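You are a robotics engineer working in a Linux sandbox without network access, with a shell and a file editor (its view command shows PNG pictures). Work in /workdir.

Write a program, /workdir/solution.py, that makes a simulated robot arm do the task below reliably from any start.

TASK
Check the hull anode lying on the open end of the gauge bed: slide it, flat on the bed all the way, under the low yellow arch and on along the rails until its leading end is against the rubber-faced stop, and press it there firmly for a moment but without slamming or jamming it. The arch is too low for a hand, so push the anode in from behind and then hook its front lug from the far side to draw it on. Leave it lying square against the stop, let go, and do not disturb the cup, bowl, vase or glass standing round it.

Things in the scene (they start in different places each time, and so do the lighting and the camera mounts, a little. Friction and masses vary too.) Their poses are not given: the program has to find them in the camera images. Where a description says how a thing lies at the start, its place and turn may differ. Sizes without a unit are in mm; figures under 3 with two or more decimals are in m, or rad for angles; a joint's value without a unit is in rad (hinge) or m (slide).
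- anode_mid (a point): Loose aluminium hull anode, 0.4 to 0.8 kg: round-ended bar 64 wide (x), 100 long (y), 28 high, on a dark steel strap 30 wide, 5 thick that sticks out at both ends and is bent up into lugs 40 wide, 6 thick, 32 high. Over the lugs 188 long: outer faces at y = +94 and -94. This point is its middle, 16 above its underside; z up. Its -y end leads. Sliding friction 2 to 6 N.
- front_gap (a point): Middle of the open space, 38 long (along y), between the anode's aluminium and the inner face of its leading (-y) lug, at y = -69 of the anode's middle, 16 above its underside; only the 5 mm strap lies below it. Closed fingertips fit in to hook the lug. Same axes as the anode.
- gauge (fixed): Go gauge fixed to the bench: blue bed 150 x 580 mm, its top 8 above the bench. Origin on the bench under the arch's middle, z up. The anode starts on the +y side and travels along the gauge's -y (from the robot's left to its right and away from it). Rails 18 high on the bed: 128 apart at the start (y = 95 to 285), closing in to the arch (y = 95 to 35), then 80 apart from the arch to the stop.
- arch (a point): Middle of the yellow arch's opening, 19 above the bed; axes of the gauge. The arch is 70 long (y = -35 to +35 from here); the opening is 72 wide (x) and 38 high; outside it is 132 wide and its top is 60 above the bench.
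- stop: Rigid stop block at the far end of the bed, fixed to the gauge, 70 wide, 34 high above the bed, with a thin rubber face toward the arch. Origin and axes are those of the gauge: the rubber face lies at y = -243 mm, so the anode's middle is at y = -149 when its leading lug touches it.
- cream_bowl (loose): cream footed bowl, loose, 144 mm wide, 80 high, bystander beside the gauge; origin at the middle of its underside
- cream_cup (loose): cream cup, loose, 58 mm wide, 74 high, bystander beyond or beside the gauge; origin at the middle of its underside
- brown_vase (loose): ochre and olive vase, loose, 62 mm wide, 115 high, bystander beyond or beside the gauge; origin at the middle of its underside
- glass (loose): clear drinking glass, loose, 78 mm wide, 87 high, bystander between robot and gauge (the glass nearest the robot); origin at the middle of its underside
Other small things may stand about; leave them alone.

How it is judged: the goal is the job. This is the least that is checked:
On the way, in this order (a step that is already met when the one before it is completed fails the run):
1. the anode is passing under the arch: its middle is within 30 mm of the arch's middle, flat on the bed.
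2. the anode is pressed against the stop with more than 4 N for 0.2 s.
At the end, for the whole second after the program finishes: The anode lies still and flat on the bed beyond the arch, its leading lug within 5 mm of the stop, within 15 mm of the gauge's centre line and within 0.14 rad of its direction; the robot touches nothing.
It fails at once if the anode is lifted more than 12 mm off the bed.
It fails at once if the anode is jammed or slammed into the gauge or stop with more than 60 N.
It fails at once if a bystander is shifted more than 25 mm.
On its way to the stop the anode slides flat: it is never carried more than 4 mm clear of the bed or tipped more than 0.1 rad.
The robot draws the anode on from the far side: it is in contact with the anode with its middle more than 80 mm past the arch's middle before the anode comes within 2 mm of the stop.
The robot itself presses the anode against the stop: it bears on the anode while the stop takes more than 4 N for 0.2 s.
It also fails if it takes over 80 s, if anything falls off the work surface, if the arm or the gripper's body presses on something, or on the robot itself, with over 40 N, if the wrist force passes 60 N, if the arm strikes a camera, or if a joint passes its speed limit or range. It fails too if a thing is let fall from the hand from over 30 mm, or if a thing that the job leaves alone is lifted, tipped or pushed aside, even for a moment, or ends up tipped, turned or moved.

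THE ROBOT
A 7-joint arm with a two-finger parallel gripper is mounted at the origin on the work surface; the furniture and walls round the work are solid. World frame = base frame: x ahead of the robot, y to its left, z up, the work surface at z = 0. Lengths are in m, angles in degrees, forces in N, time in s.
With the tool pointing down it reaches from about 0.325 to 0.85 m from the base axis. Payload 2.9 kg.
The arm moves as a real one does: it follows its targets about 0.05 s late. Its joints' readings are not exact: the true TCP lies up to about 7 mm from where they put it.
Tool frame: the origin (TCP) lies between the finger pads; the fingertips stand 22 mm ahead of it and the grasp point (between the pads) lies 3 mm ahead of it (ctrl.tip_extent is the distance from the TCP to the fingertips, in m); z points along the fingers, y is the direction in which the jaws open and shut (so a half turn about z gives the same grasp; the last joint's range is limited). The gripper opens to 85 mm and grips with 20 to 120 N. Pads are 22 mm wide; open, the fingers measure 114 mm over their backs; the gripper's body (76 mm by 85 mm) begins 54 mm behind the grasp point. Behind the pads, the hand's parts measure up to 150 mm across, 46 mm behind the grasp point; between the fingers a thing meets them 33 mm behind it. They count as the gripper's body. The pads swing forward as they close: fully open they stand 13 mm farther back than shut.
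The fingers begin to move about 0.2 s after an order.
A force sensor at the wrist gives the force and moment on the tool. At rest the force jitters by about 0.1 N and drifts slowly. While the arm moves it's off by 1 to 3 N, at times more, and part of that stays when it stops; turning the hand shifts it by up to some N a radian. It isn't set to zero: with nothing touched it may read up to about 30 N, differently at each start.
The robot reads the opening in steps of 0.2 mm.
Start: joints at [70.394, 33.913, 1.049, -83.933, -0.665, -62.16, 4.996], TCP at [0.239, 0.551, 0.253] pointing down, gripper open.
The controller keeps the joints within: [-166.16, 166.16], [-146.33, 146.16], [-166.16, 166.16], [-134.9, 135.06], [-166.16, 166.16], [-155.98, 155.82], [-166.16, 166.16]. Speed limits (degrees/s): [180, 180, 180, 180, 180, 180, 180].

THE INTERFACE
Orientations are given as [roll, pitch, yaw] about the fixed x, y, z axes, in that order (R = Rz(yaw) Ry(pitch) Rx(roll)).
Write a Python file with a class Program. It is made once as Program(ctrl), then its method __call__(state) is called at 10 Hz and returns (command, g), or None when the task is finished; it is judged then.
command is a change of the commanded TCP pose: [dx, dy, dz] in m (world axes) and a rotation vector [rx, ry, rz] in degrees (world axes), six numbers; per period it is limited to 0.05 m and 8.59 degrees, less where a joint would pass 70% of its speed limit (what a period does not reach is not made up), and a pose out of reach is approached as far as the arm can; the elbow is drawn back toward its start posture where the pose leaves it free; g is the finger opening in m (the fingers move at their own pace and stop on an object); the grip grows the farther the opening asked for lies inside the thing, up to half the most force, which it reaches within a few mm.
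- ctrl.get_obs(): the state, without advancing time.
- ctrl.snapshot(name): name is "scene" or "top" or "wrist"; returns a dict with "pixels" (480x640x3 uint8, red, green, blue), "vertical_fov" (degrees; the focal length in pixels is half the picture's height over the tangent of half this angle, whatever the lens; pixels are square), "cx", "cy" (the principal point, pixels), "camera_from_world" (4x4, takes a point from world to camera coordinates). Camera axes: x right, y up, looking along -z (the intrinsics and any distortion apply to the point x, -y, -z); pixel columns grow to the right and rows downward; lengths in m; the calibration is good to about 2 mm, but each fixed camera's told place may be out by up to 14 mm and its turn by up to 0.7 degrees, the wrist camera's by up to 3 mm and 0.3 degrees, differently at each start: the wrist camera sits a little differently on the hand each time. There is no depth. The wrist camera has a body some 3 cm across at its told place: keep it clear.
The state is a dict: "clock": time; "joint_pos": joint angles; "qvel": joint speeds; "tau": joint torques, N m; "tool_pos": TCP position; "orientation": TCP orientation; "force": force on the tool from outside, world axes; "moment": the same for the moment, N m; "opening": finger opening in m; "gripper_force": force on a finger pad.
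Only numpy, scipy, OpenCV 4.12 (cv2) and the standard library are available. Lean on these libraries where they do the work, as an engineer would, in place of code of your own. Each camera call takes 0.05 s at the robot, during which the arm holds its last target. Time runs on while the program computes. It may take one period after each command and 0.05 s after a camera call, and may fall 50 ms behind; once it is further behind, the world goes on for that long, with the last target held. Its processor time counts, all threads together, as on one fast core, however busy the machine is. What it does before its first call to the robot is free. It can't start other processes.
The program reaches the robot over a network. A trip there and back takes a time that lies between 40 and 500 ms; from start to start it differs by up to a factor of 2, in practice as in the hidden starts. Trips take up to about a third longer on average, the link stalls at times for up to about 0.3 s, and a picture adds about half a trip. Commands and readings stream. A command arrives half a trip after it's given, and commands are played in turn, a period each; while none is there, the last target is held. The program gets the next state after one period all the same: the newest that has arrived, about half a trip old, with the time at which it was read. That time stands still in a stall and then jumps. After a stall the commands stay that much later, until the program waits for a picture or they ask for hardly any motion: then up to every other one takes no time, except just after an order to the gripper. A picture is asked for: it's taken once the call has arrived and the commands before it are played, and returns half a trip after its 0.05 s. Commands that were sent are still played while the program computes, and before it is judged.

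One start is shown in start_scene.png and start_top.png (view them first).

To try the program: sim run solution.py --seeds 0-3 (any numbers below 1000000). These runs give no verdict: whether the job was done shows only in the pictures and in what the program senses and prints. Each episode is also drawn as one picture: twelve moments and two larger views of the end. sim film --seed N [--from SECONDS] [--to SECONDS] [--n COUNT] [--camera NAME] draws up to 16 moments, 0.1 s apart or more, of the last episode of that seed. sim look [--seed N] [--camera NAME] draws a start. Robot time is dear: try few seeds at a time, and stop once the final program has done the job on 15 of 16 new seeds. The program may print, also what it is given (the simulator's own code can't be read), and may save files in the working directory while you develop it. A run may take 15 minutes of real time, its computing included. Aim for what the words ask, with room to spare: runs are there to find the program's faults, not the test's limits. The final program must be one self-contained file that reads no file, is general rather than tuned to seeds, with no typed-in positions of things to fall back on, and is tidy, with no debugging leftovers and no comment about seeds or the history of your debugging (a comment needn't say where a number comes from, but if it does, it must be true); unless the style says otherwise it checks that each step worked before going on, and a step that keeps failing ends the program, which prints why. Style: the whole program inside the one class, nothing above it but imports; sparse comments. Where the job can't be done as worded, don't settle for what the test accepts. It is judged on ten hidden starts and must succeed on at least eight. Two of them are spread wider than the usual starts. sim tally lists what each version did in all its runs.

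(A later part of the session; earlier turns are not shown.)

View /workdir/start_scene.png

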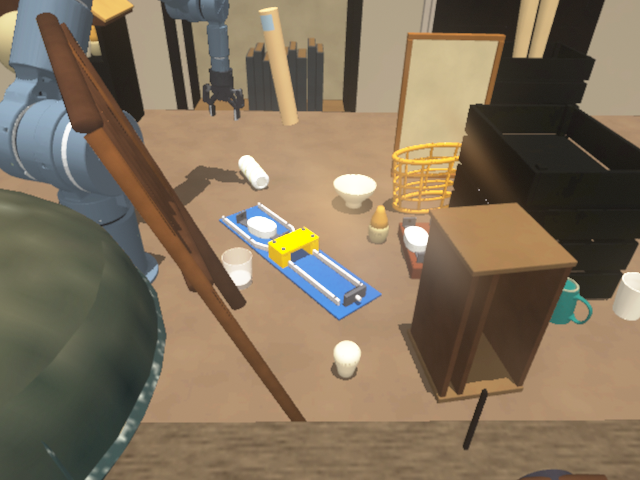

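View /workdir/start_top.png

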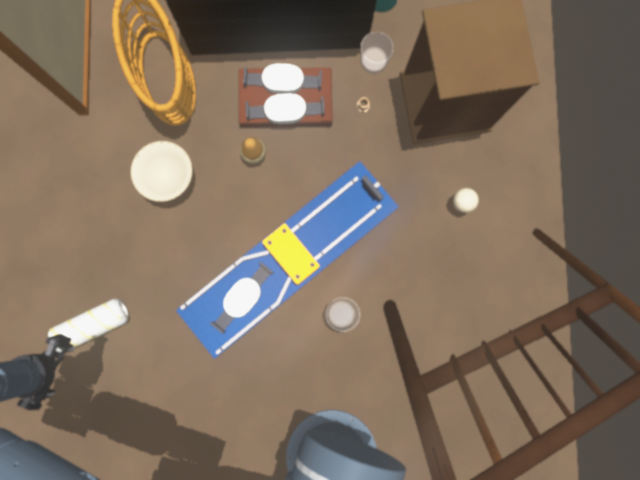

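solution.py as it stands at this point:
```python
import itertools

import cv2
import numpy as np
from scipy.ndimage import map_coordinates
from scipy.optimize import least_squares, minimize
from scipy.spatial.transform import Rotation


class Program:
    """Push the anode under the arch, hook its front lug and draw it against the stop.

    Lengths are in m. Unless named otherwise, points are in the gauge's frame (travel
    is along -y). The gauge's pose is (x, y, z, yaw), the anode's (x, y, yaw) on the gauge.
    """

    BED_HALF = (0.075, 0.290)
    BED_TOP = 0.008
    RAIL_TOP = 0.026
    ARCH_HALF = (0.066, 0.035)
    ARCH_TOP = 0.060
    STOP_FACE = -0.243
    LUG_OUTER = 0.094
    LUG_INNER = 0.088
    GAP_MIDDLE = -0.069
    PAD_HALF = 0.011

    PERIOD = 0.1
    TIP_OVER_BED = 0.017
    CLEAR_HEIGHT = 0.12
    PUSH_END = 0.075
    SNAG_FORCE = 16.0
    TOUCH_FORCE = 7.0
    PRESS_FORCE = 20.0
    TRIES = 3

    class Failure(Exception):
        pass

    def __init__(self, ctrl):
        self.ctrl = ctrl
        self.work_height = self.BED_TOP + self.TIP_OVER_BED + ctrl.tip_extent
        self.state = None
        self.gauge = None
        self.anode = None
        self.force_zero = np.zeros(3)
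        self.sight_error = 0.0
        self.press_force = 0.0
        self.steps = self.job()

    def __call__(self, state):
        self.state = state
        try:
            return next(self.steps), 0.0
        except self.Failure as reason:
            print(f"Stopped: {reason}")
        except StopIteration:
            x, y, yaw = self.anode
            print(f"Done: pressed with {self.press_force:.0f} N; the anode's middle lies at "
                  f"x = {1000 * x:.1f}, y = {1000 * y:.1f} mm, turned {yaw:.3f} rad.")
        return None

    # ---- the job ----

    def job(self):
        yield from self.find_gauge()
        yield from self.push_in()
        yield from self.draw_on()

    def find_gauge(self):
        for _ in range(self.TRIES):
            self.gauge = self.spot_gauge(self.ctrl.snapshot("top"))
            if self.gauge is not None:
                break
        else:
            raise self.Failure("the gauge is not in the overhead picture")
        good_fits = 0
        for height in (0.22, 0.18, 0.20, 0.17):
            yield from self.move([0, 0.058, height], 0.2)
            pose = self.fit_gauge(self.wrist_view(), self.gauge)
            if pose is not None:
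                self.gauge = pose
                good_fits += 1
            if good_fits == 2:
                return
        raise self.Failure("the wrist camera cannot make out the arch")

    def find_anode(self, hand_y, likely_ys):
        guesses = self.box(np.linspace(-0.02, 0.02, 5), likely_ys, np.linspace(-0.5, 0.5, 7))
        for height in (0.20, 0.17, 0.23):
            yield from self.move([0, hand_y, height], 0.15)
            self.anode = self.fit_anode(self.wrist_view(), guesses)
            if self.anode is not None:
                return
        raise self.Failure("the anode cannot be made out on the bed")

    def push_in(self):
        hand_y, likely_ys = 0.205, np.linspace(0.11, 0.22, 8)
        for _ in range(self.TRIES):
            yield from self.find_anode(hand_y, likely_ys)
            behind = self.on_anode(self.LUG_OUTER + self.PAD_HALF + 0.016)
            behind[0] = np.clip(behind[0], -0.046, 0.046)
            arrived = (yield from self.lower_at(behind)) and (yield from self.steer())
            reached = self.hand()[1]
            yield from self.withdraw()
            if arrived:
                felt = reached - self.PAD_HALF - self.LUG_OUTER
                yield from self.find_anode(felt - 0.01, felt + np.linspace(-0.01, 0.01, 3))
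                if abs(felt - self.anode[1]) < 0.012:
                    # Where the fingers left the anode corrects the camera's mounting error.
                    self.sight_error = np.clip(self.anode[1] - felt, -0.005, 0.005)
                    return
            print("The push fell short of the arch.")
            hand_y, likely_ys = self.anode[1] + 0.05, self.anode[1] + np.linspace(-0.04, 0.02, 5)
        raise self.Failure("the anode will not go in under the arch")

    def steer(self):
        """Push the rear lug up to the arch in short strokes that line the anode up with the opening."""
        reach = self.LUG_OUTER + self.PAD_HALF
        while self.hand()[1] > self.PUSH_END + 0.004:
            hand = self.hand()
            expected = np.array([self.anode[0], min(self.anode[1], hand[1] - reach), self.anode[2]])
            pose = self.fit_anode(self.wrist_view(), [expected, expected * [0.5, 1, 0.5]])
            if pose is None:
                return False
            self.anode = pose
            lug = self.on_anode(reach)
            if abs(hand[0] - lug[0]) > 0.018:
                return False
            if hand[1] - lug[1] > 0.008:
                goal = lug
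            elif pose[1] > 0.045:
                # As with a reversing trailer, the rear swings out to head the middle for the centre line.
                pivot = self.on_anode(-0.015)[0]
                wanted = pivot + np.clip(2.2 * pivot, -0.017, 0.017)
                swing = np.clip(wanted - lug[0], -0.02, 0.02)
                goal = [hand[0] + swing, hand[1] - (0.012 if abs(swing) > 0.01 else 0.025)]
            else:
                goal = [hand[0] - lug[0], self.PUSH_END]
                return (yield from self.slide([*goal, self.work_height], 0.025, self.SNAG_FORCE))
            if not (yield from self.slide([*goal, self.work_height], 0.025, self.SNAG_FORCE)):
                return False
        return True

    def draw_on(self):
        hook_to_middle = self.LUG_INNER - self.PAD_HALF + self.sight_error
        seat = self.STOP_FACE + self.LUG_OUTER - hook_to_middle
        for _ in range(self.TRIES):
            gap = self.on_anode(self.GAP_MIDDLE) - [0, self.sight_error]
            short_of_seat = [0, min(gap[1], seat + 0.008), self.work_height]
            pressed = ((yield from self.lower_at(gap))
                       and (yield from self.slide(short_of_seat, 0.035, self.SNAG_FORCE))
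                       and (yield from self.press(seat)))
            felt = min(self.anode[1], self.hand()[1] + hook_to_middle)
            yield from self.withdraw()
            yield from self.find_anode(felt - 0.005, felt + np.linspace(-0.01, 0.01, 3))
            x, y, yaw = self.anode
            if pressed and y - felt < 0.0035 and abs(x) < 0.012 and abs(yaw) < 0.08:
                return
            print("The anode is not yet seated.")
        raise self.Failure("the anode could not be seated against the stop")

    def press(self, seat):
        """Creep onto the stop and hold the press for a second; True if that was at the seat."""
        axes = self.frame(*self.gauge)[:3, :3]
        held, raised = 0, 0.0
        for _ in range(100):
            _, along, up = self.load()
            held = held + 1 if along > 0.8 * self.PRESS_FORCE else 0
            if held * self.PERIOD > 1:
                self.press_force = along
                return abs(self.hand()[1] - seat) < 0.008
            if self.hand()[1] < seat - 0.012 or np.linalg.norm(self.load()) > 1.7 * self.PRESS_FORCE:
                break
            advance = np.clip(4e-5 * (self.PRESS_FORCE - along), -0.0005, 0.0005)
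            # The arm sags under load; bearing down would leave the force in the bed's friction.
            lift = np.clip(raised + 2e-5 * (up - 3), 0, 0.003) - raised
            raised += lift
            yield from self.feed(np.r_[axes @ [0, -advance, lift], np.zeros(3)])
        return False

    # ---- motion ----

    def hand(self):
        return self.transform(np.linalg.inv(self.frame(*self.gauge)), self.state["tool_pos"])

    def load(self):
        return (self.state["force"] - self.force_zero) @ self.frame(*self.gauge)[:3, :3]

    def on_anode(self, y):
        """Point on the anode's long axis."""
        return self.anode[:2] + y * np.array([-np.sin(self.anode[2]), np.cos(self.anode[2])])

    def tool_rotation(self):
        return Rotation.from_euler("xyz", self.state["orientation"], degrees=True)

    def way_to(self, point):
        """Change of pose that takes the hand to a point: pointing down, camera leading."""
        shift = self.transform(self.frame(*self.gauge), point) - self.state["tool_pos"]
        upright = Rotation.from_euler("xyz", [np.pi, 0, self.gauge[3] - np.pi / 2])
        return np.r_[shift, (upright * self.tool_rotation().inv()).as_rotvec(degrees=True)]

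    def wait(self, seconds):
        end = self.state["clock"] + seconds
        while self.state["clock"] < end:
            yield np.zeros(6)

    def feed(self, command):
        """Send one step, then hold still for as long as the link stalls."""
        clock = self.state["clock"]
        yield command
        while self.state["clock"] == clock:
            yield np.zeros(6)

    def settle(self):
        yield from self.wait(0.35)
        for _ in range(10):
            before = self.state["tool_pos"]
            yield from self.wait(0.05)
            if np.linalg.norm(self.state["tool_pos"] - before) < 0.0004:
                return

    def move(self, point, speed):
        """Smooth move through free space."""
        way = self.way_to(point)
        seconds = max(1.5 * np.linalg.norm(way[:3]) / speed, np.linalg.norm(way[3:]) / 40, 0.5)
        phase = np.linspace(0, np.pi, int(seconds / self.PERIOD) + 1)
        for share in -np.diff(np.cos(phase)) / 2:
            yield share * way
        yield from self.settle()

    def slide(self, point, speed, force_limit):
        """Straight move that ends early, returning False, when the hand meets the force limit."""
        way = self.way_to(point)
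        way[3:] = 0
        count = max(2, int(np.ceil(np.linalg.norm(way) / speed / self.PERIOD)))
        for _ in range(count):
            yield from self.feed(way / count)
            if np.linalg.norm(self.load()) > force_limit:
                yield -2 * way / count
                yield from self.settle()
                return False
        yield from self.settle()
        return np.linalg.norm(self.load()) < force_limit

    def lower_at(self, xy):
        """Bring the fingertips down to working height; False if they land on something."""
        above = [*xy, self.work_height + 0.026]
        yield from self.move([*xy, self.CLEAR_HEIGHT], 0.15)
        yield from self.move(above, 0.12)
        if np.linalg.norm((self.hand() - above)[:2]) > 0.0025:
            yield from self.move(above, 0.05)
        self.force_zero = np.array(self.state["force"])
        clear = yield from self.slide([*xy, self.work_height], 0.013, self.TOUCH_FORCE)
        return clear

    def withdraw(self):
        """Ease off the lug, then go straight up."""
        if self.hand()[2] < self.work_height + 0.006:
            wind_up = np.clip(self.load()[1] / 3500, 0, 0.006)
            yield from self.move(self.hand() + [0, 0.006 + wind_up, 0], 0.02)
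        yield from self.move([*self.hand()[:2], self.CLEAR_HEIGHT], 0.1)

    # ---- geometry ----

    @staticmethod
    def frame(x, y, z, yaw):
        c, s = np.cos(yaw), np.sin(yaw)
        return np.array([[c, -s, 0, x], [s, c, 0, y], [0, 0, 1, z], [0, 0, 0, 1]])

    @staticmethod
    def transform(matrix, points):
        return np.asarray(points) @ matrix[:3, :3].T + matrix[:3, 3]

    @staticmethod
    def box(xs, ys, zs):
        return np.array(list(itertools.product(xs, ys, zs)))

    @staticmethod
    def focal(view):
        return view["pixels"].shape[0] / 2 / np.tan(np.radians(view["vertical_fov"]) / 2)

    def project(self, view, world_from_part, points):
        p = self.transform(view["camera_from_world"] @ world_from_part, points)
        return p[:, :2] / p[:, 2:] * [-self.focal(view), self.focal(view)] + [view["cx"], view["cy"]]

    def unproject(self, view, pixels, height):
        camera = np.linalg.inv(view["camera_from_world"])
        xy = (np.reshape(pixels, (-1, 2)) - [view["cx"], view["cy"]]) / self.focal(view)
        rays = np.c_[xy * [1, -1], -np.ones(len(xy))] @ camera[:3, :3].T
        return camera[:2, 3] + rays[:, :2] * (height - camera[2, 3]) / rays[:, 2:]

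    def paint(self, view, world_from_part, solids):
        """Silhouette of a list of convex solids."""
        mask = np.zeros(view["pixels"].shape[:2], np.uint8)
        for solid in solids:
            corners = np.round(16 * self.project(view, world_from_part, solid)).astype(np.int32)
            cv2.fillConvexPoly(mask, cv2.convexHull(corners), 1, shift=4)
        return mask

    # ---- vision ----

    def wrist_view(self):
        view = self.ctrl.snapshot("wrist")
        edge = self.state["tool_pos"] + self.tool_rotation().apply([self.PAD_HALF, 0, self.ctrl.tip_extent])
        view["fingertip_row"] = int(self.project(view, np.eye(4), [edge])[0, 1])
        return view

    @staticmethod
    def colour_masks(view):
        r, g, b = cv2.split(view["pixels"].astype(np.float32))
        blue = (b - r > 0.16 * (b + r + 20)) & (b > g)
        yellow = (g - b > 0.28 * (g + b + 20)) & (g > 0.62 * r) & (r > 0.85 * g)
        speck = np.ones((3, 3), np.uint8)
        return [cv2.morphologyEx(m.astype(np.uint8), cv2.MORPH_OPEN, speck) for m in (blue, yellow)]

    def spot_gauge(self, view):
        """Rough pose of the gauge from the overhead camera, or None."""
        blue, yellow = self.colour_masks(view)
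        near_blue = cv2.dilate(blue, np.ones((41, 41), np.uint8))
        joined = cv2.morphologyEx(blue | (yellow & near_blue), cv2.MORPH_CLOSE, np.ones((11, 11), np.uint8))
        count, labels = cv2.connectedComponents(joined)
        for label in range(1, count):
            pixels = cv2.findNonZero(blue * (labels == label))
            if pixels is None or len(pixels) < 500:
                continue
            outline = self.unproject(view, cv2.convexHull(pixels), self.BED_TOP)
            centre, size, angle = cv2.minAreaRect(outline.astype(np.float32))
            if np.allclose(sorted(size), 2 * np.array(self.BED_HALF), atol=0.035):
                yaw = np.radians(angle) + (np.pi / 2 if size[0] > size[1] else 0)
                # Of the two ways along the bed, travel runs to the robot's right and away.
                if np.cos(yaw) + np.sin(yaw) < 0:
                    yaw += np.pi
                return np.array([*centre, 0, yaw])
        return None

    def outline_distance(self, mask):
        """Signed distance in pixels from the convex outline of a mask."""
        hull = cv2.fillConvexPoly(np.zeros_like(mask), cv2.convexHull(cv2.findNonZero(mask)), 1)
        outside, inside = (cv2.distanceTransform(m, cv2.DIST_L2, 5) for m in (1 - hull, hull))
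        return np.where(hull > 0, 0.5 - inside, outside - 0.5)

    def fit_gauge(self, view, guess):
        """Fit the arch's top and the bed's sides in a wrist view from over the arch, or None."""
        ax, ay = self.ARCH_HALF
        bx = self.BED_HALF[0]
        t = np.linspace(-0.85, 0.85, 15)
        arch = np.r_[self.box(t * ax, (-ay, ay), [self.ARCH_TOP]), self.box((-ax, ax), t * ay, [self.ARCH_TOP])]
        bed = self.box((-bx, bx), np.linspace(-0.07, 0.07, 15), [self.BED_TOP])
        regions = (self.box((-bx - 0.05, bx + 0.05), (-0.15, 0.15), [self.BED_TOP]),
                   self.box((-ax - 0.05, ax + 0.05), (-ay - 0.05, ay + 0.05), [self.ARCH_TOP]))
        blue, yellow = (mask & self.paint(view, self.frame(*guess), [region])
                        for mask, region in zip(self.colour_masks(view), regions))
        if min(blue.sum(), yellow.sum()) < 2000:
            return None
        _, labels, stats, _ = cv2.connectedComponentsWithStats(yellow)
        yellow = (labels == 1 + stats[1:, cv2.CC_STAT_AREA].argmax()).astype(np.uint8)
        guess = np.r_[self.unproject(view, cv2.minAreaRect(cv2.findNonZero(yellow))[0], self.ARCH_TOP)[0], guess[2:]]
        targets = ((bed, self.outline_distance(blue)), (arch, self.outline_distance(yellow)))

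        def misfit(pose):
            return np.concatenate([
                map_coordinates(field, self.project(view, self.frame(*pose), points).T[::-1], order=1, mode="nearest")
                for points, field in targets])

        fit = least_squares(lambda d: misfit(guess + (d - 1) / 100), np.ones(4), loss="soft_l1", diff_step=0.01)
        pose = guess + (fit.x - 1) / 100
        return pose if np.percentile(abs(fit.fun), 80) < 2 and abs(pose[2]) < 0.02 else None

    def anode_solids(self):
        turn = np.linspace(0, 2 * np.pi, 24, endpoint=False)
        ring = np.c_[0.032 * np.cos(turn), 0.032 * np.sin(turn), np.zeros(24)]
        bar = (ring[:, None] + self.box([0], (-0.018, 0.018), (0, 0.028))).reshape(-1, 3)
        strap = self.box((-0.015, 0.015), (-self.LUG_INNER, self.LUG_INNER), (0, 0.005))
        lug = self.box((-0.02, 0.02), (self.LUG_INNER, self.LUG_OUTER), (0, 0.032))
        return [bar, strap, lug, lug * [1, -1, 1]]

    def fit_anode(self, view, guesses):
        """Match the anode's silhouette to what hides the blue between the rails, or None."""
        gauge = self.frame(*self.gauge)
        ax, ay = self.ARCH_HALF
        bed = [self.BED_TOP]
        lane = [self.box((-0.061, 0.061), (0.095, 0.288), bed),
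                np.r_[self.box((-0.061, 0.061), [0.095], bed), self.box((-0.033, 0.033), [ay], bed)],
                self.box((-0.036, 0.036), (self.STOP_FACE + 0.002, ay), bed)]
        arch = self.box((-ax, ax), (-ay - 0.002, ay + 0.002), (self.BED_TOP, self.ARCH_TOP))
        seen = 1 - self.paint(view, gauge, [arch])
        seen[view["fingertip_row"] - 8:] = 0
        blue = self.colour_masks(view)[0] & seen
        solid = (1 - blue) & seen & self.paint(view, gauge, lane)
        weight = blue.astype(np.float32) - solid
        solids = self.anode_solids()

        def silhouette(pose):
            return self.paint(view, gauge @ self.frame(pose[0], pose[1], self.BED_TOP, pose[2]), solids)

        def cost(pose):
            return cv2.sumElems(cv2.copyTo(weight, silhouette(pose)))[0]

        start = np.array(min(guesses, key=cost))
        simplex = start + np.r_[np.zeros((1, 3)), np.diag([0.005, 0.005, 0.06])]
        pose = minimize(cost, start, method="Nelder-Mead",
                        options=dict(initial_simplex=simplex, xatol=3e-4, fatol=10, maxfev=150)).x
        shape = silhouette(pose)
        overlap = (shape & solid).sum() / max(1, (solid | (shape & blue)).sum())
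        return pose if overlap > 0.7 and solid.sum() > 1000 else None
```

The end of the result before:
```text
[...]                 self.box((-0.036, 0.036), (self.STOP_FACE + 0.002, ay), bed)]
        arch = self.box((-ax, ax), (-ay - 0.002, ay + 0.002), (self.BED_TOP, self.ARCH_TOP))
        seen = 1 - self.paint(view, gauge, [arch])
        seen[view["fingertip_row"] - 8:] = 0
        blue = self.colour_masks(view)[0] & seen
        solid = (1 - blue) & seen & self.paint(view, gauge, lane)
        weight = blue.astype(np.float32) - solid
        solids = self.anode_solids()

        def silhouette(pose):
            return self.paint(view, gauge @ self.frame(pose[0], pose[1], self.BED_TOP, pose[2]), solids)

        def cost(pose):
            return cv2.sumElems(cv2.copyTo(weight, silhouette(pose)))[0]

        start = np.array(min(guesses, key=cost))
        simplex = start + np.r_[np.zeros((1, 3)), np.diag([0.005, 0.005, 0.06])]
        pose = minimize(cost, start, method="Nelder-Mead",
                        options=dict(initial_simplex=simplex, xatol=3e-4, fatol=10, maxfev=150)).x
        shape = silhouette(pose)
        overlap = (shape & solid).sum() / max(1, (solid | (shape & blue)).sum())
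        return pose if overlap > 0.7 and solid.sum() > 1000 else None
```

```bash
cd /workdir; python3 - <<'E'
s=open('solution.py').read()
def rep(a,b):
    global s
    assert s.count(a)==1,a
    s=s.replace(a,b)
rep("    RAIL_TOP = 0.026\n","")
rep('''        clear = yield from self.slide([*xy, self.work_height], 0.013, self.TOUCH_FORCE)
        return clear
''','''        return (yield from self.slide([*xy, self.work_height], 0.011, self.TOUCH_FORCE))
''')
rep("                yield -2 * way / count\n","                yield -0.009 * way / np.linalg.norm(way)\n")
rep('''"""Straight move that ends early, returning False, when the hand meets the force limit."""''','''"""Straight move; backs off and returns False if the hand meets the force limit."""''')
rep("        fit = least_squares(","        # Offsets are scaled about 1 so that the relative difference step is 0.1 mm.\n        fit = least_squares(")
open('solution.py','w').write(s)
E
sim run solution.py --seeds 100-107
```

```text
seed 100: ran (53.57 s)
  peaks (forces smoothed over 0.04 s; joint_speed as a share of its limit): {'wrist_N': 19.5, 'joint_speed': 0.18}
  printed:
    Done: pressed with 18 N; the anode's middle lies at x = 1.1, y = -148.2 mm, turned 0.003 rad.
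seed 101: ran (58.75 s)
  peaks (forces smoothed over 0.04 s; joint_speed as a share of its limit): {'wrist_N': 18.87, 'joint_speed': 0.12}
  printed:
    Done: pressed with 18 N; the anode's middle lies at x = -0.1, y = -147.5 mm, turned -0.008 rad.
seed 102: ran (56.65 s)
  peaks (forces smoothed over 0.04 s; joint_speed as a share of its limit): {'wrist_N': 19.48, 'joint_speed': 0.2}
  printed:
    Done: pressed with 18 N; the anode's middle lies at x = 0.3, y = -148.0 mm, turned -0.006 rad.
seed 103: ran (55.91 s)
  peaks (forces smoothed over 0.04 s; joint_speed as a share of its limit): {'wrist_N': 19.09, 'joint_speed': 0.15}
  printed:
    Done: pressed with 18 N; the anode's middle lies at x = 0.8, y = -147.4 mm, turned -0.006 rad.
seed 104: ran (54.89 s)
  peaks (forces smoothed over 0.04 s; joint_speed as a share of its limit): {'wrist_N': 18.79, 'joint_speed': 0.17}
  printed:
    Done: pressed with 18 N; the anode's middle lies at x = 1.6, y = -147.5 mm, turned -0.004 rad.
seed 105: ran (58.39 s)
  peaks (forces smoothed over 0.04 s; joint_speed as a share of its limit): {'wrist_N': 19.45, 'joint_speed': 0.16}
  printed:
    Done: pressed with 18 N; the anode's middle lies at x = -0.1, y = -147.0 mm, turned -0.003 rad.
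seed 106: ran (55.63 s)
  peaks (forces smoothed over 0.04 s; joint_speed as a share of its limit): {'wrist_N': 19.51, 'joint_speed': 0.13}
  printed:
    Done: pressed with 18 N; the anode's middle lies at x = 0.8, y = -147.6 mm, turned -0.005 rad.
seed 107: ran (53.26 s)
  peaks (forces smoothed over 0.04 s; joint_speed as a share of its limit): {'wrist_N': 20.32, 'joint_speed': 0.15}
  printed:
    Done: pressed with 18 N; the anode's middle lies at x = 1.8, y = -147.5 mm, turned 0.007 rad.
seed 100 drawn, picture: /workdir/pics/film_20_100.png
seed 101 drawn, picture: /workdir/pics/film_20_101.png
seed 102 drawn, picture: /workdir/pics/film_20_102.png
seed 103 drawn, picture: /workdir/pics/film_20_103.png
seed 104 drawn, picture: /workdir/pics/film_20_104.png
seed 105 drawn, picture: /workdir/pics/film_20_105.png
seed 106 drawn, picture: /workdir/pics/film_20_106.png
seed 107 drawn, picture: /workdir/pics/film_20_107.png
8 run
```

```bash
cd /workdir; sim run solution.py --seeds 108-115 | grep -v drawn
python3 - <<'E'
import cv2,numpy as np,glob
a=[];b=[]
for s in range(100,116):
    im=cv2.imread(glob.glob(f'pics/film_*_{s}.png')[0])
    a.append(im[675:1025,150:450])
    f,l=im[:225,:300].astype(int),im[450:675,900:].astype(int)
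    d=np.clip(abs(f-l)*3,0,255).astype(np.uint8)
    b.append(cv2.resize(d[40:200,60:260],(480,384)))
cv2.imwrite('m.png',np.vstack([np.hstack(a[i:i+6] if i<12 else a[12:]+[a[0]*0]*2) for i in range(0,16,6)]))
cv2.imwrite('p.png',np.vstack([np.hstack(b[i:i+4]) for i in range(0,16,4)]))
E
```

View /workdir/m.png

View /workdir/p.png

```text
seed 108: ran (55.97 s)
  peaks (forces smoothed over 0.04 s; joint_speed as a share of its limit): {'wrist_N': 19.54, 'joint_speed': 0.14}
  printed:
    Done: pressed with 17 N; the anode's middle lies at x = 1.3, y = -147.8 mm, turned 0.002 rad.
seed 109: ran (59.39 s)
  peaks (forces smoothed over 0.04 s; joint_speed as a share of its limit): {'wrist_N': 19.51, 'joint_speed': 0.17}
  printed:
    Done: pressed with 18 N; the anode's middle lies at x = 2.1, y = -148.1 mm, turned -0.002 rad.
seed 110: ran (56.18 s)
  peaks (forces smoothed over 0.04 s; joint_speed as a share of its limit): {'wrist_N': 19.26, 'joint_speed': 0.14}
  printed:
    Done: pressed with 18 N; the anode's middle lies at x = 2.8, y = -148.5 mm, turned 0.004 rad.
seed 111: ran (54.78 s)
  peaks (forces smoothed over 0.04 s; joint_speed as a share of its limit): {'wrist_N': 19.36, 'joint_speed': 0.16}
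  printed:
    Done: pressed with 18 N; the anode's middle lies at x = -0.4, y = -148.4 mm, turned 0.001 rad.
seed 112: ran (55.75 s)
  peaks (forces smoothed over 0.04 s; joint_speed as a share of its limit): {'wrist_N': 18.79, 'joint_speed': 0.2}
  printed:
    Done: pressed with 18 N; the anode's middle lies at x = 1.3, y = -148.3 mm, turned -0.002 rad.
seed 113: ran (53.23 s)
  peaks (forces smoothed over 0.04 s; joint_speed as a share of its limit): {'wrist_N': 19.55, 'joint_speed': 0.2}
  printed:
    Done: pressed with 18 N; the anode's middle lies at x = 3.3, y = -147.2 mm, turned -0.008 rad.
seed 114: ran (52.97 s)
  peaks (forces smoothed over 0.04 s; joint_speed as a share of its limit): {'wrist_N': 20.11, 'joint_speed': 0.19}
  printed:
    Done: pressed with 18 N; the anode's middle lies at x = 1.4, y = -147.3 mm, turned -0.001 rad.
seed 115: ran (54.92 s)
  peaks (forces smoothed over 0.04 s; joint_speed as a share of its limit): {'wrist_N': 19.65, 'joint_speed': 0.21}
  printed:
    Done: pressed with 18 N; the anode's middle lies at x = 3.9, y = -147.6 mm, turned -0.006 rad.
8 run
```

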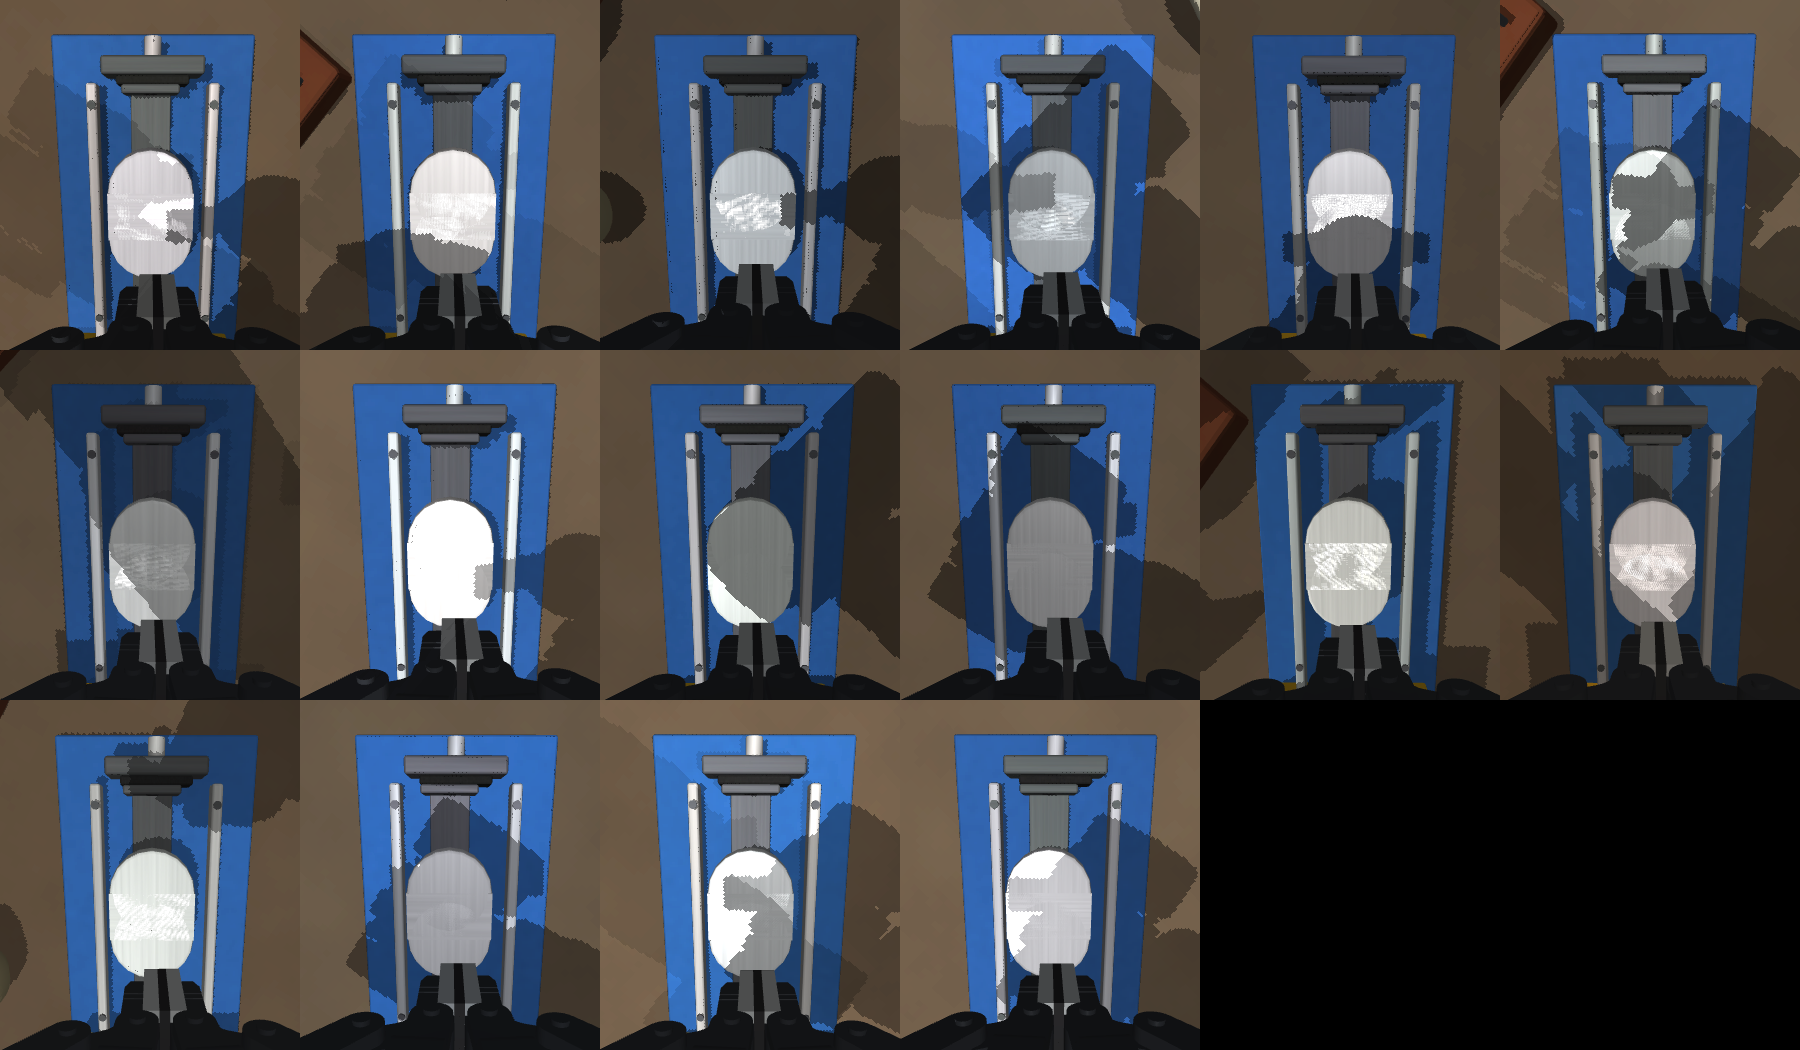

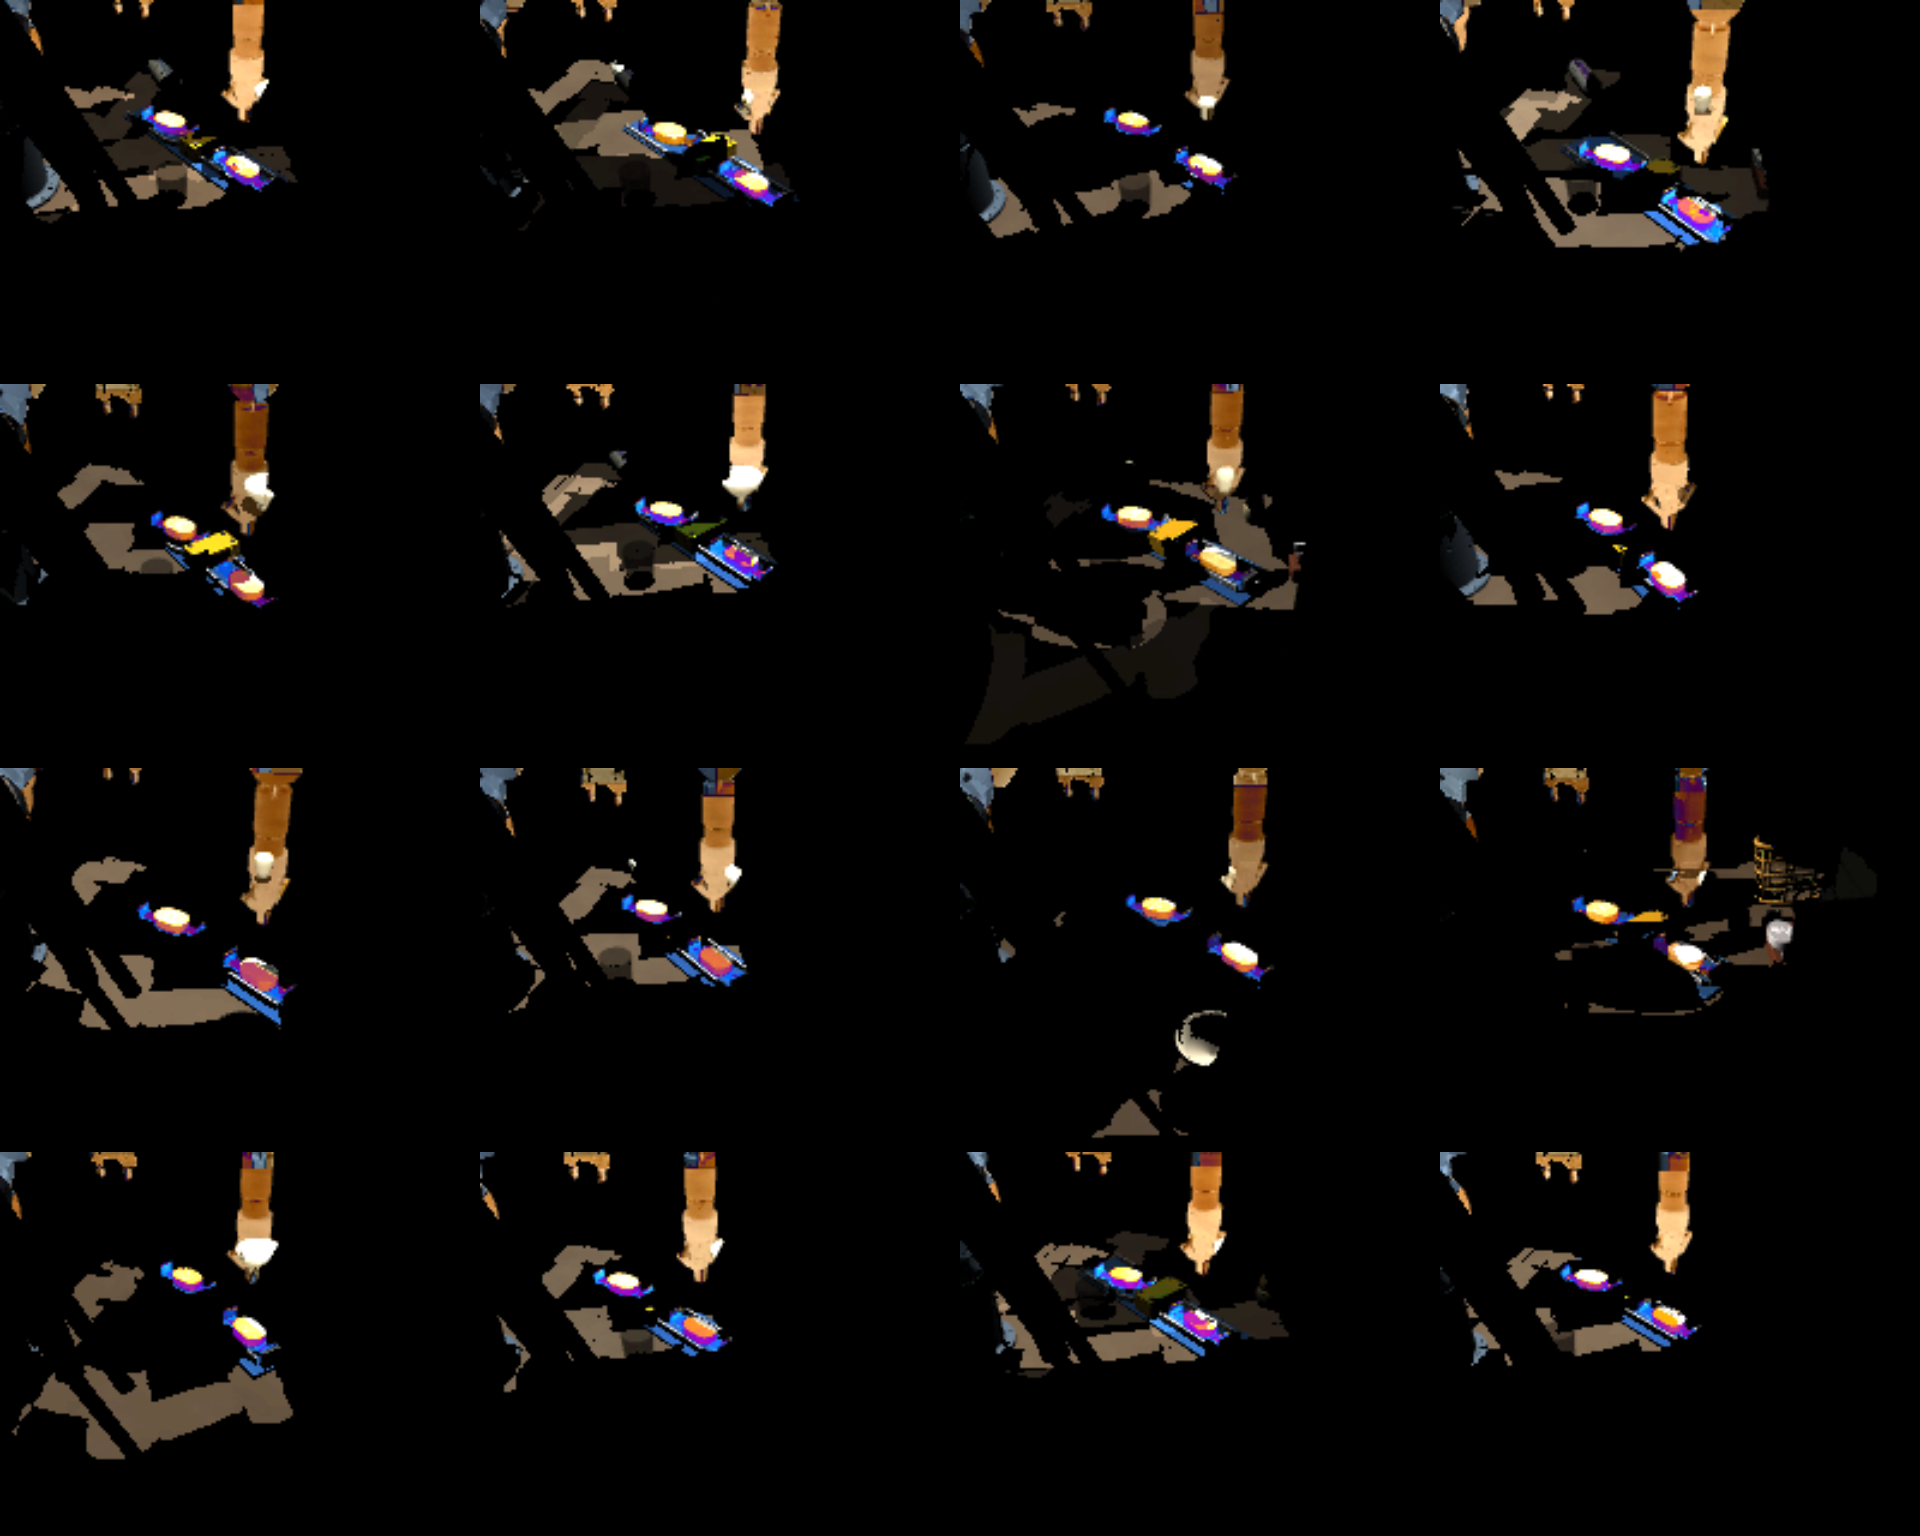

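View /workdir/pics/film_28_110.png

```bash
cd /workdir; ls pics/*_110.png; sim tally; grep -c DBG solution.py; rm -f fault_*.py dev.py off.py tri.py looks.txt
```

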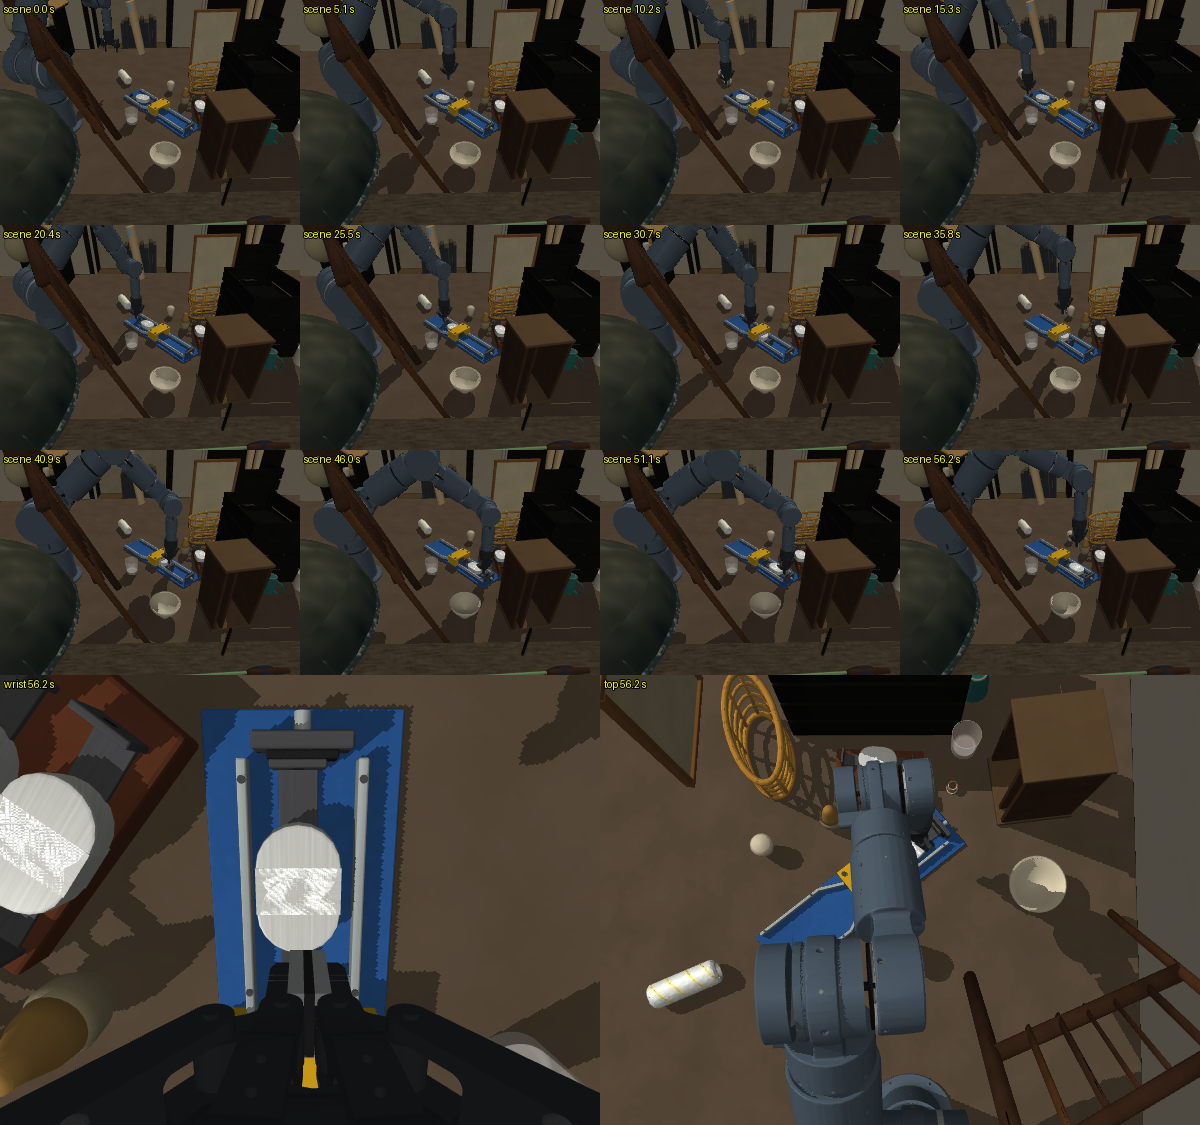

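```text
pics/film_28_110.png
version 1, survey.py: 2 runs, on seeds 1-2; peak wrist force 3 N, highest fall 0 mm, largest shift of a thing to be left alone 0 mm
version 2, solution.py: 1 runs, on seeds 1; peak wrist force 21 N, highest fall 0 mm, largest shift of a thing to be left alone 0 mm
version 3, solution.py: 3 runs, on seeds 2-4; peak wrist force 19 N, highest fall 0 mm, largest shift of a thing to be left alone 0 mm
version 4, solution.py: 4 runs, on seeds 11,20,25,32; peak wrist force 22 N, highest fall 0 mm, largest shift of a thing to be left alone 0 mm
version 5, fault_hook.py: 1 runs, on seeds 5; peak wrist force 42 N, highest fall 0 mm, largest shift of a thing to be left alone 0 mm
version 6, fault_push.py: 1 runs, on seeds 6; peak wrist force 20 N, highest fall 0 mm, largest shift of a thing to be left alone 0 mm
version 7, solution.py as it stands: 16 runs, on seeds 100-115; peak wrist force 20 N, highest fall 0 mm, largest shift of a thing to be left alone 0 mm
0
```

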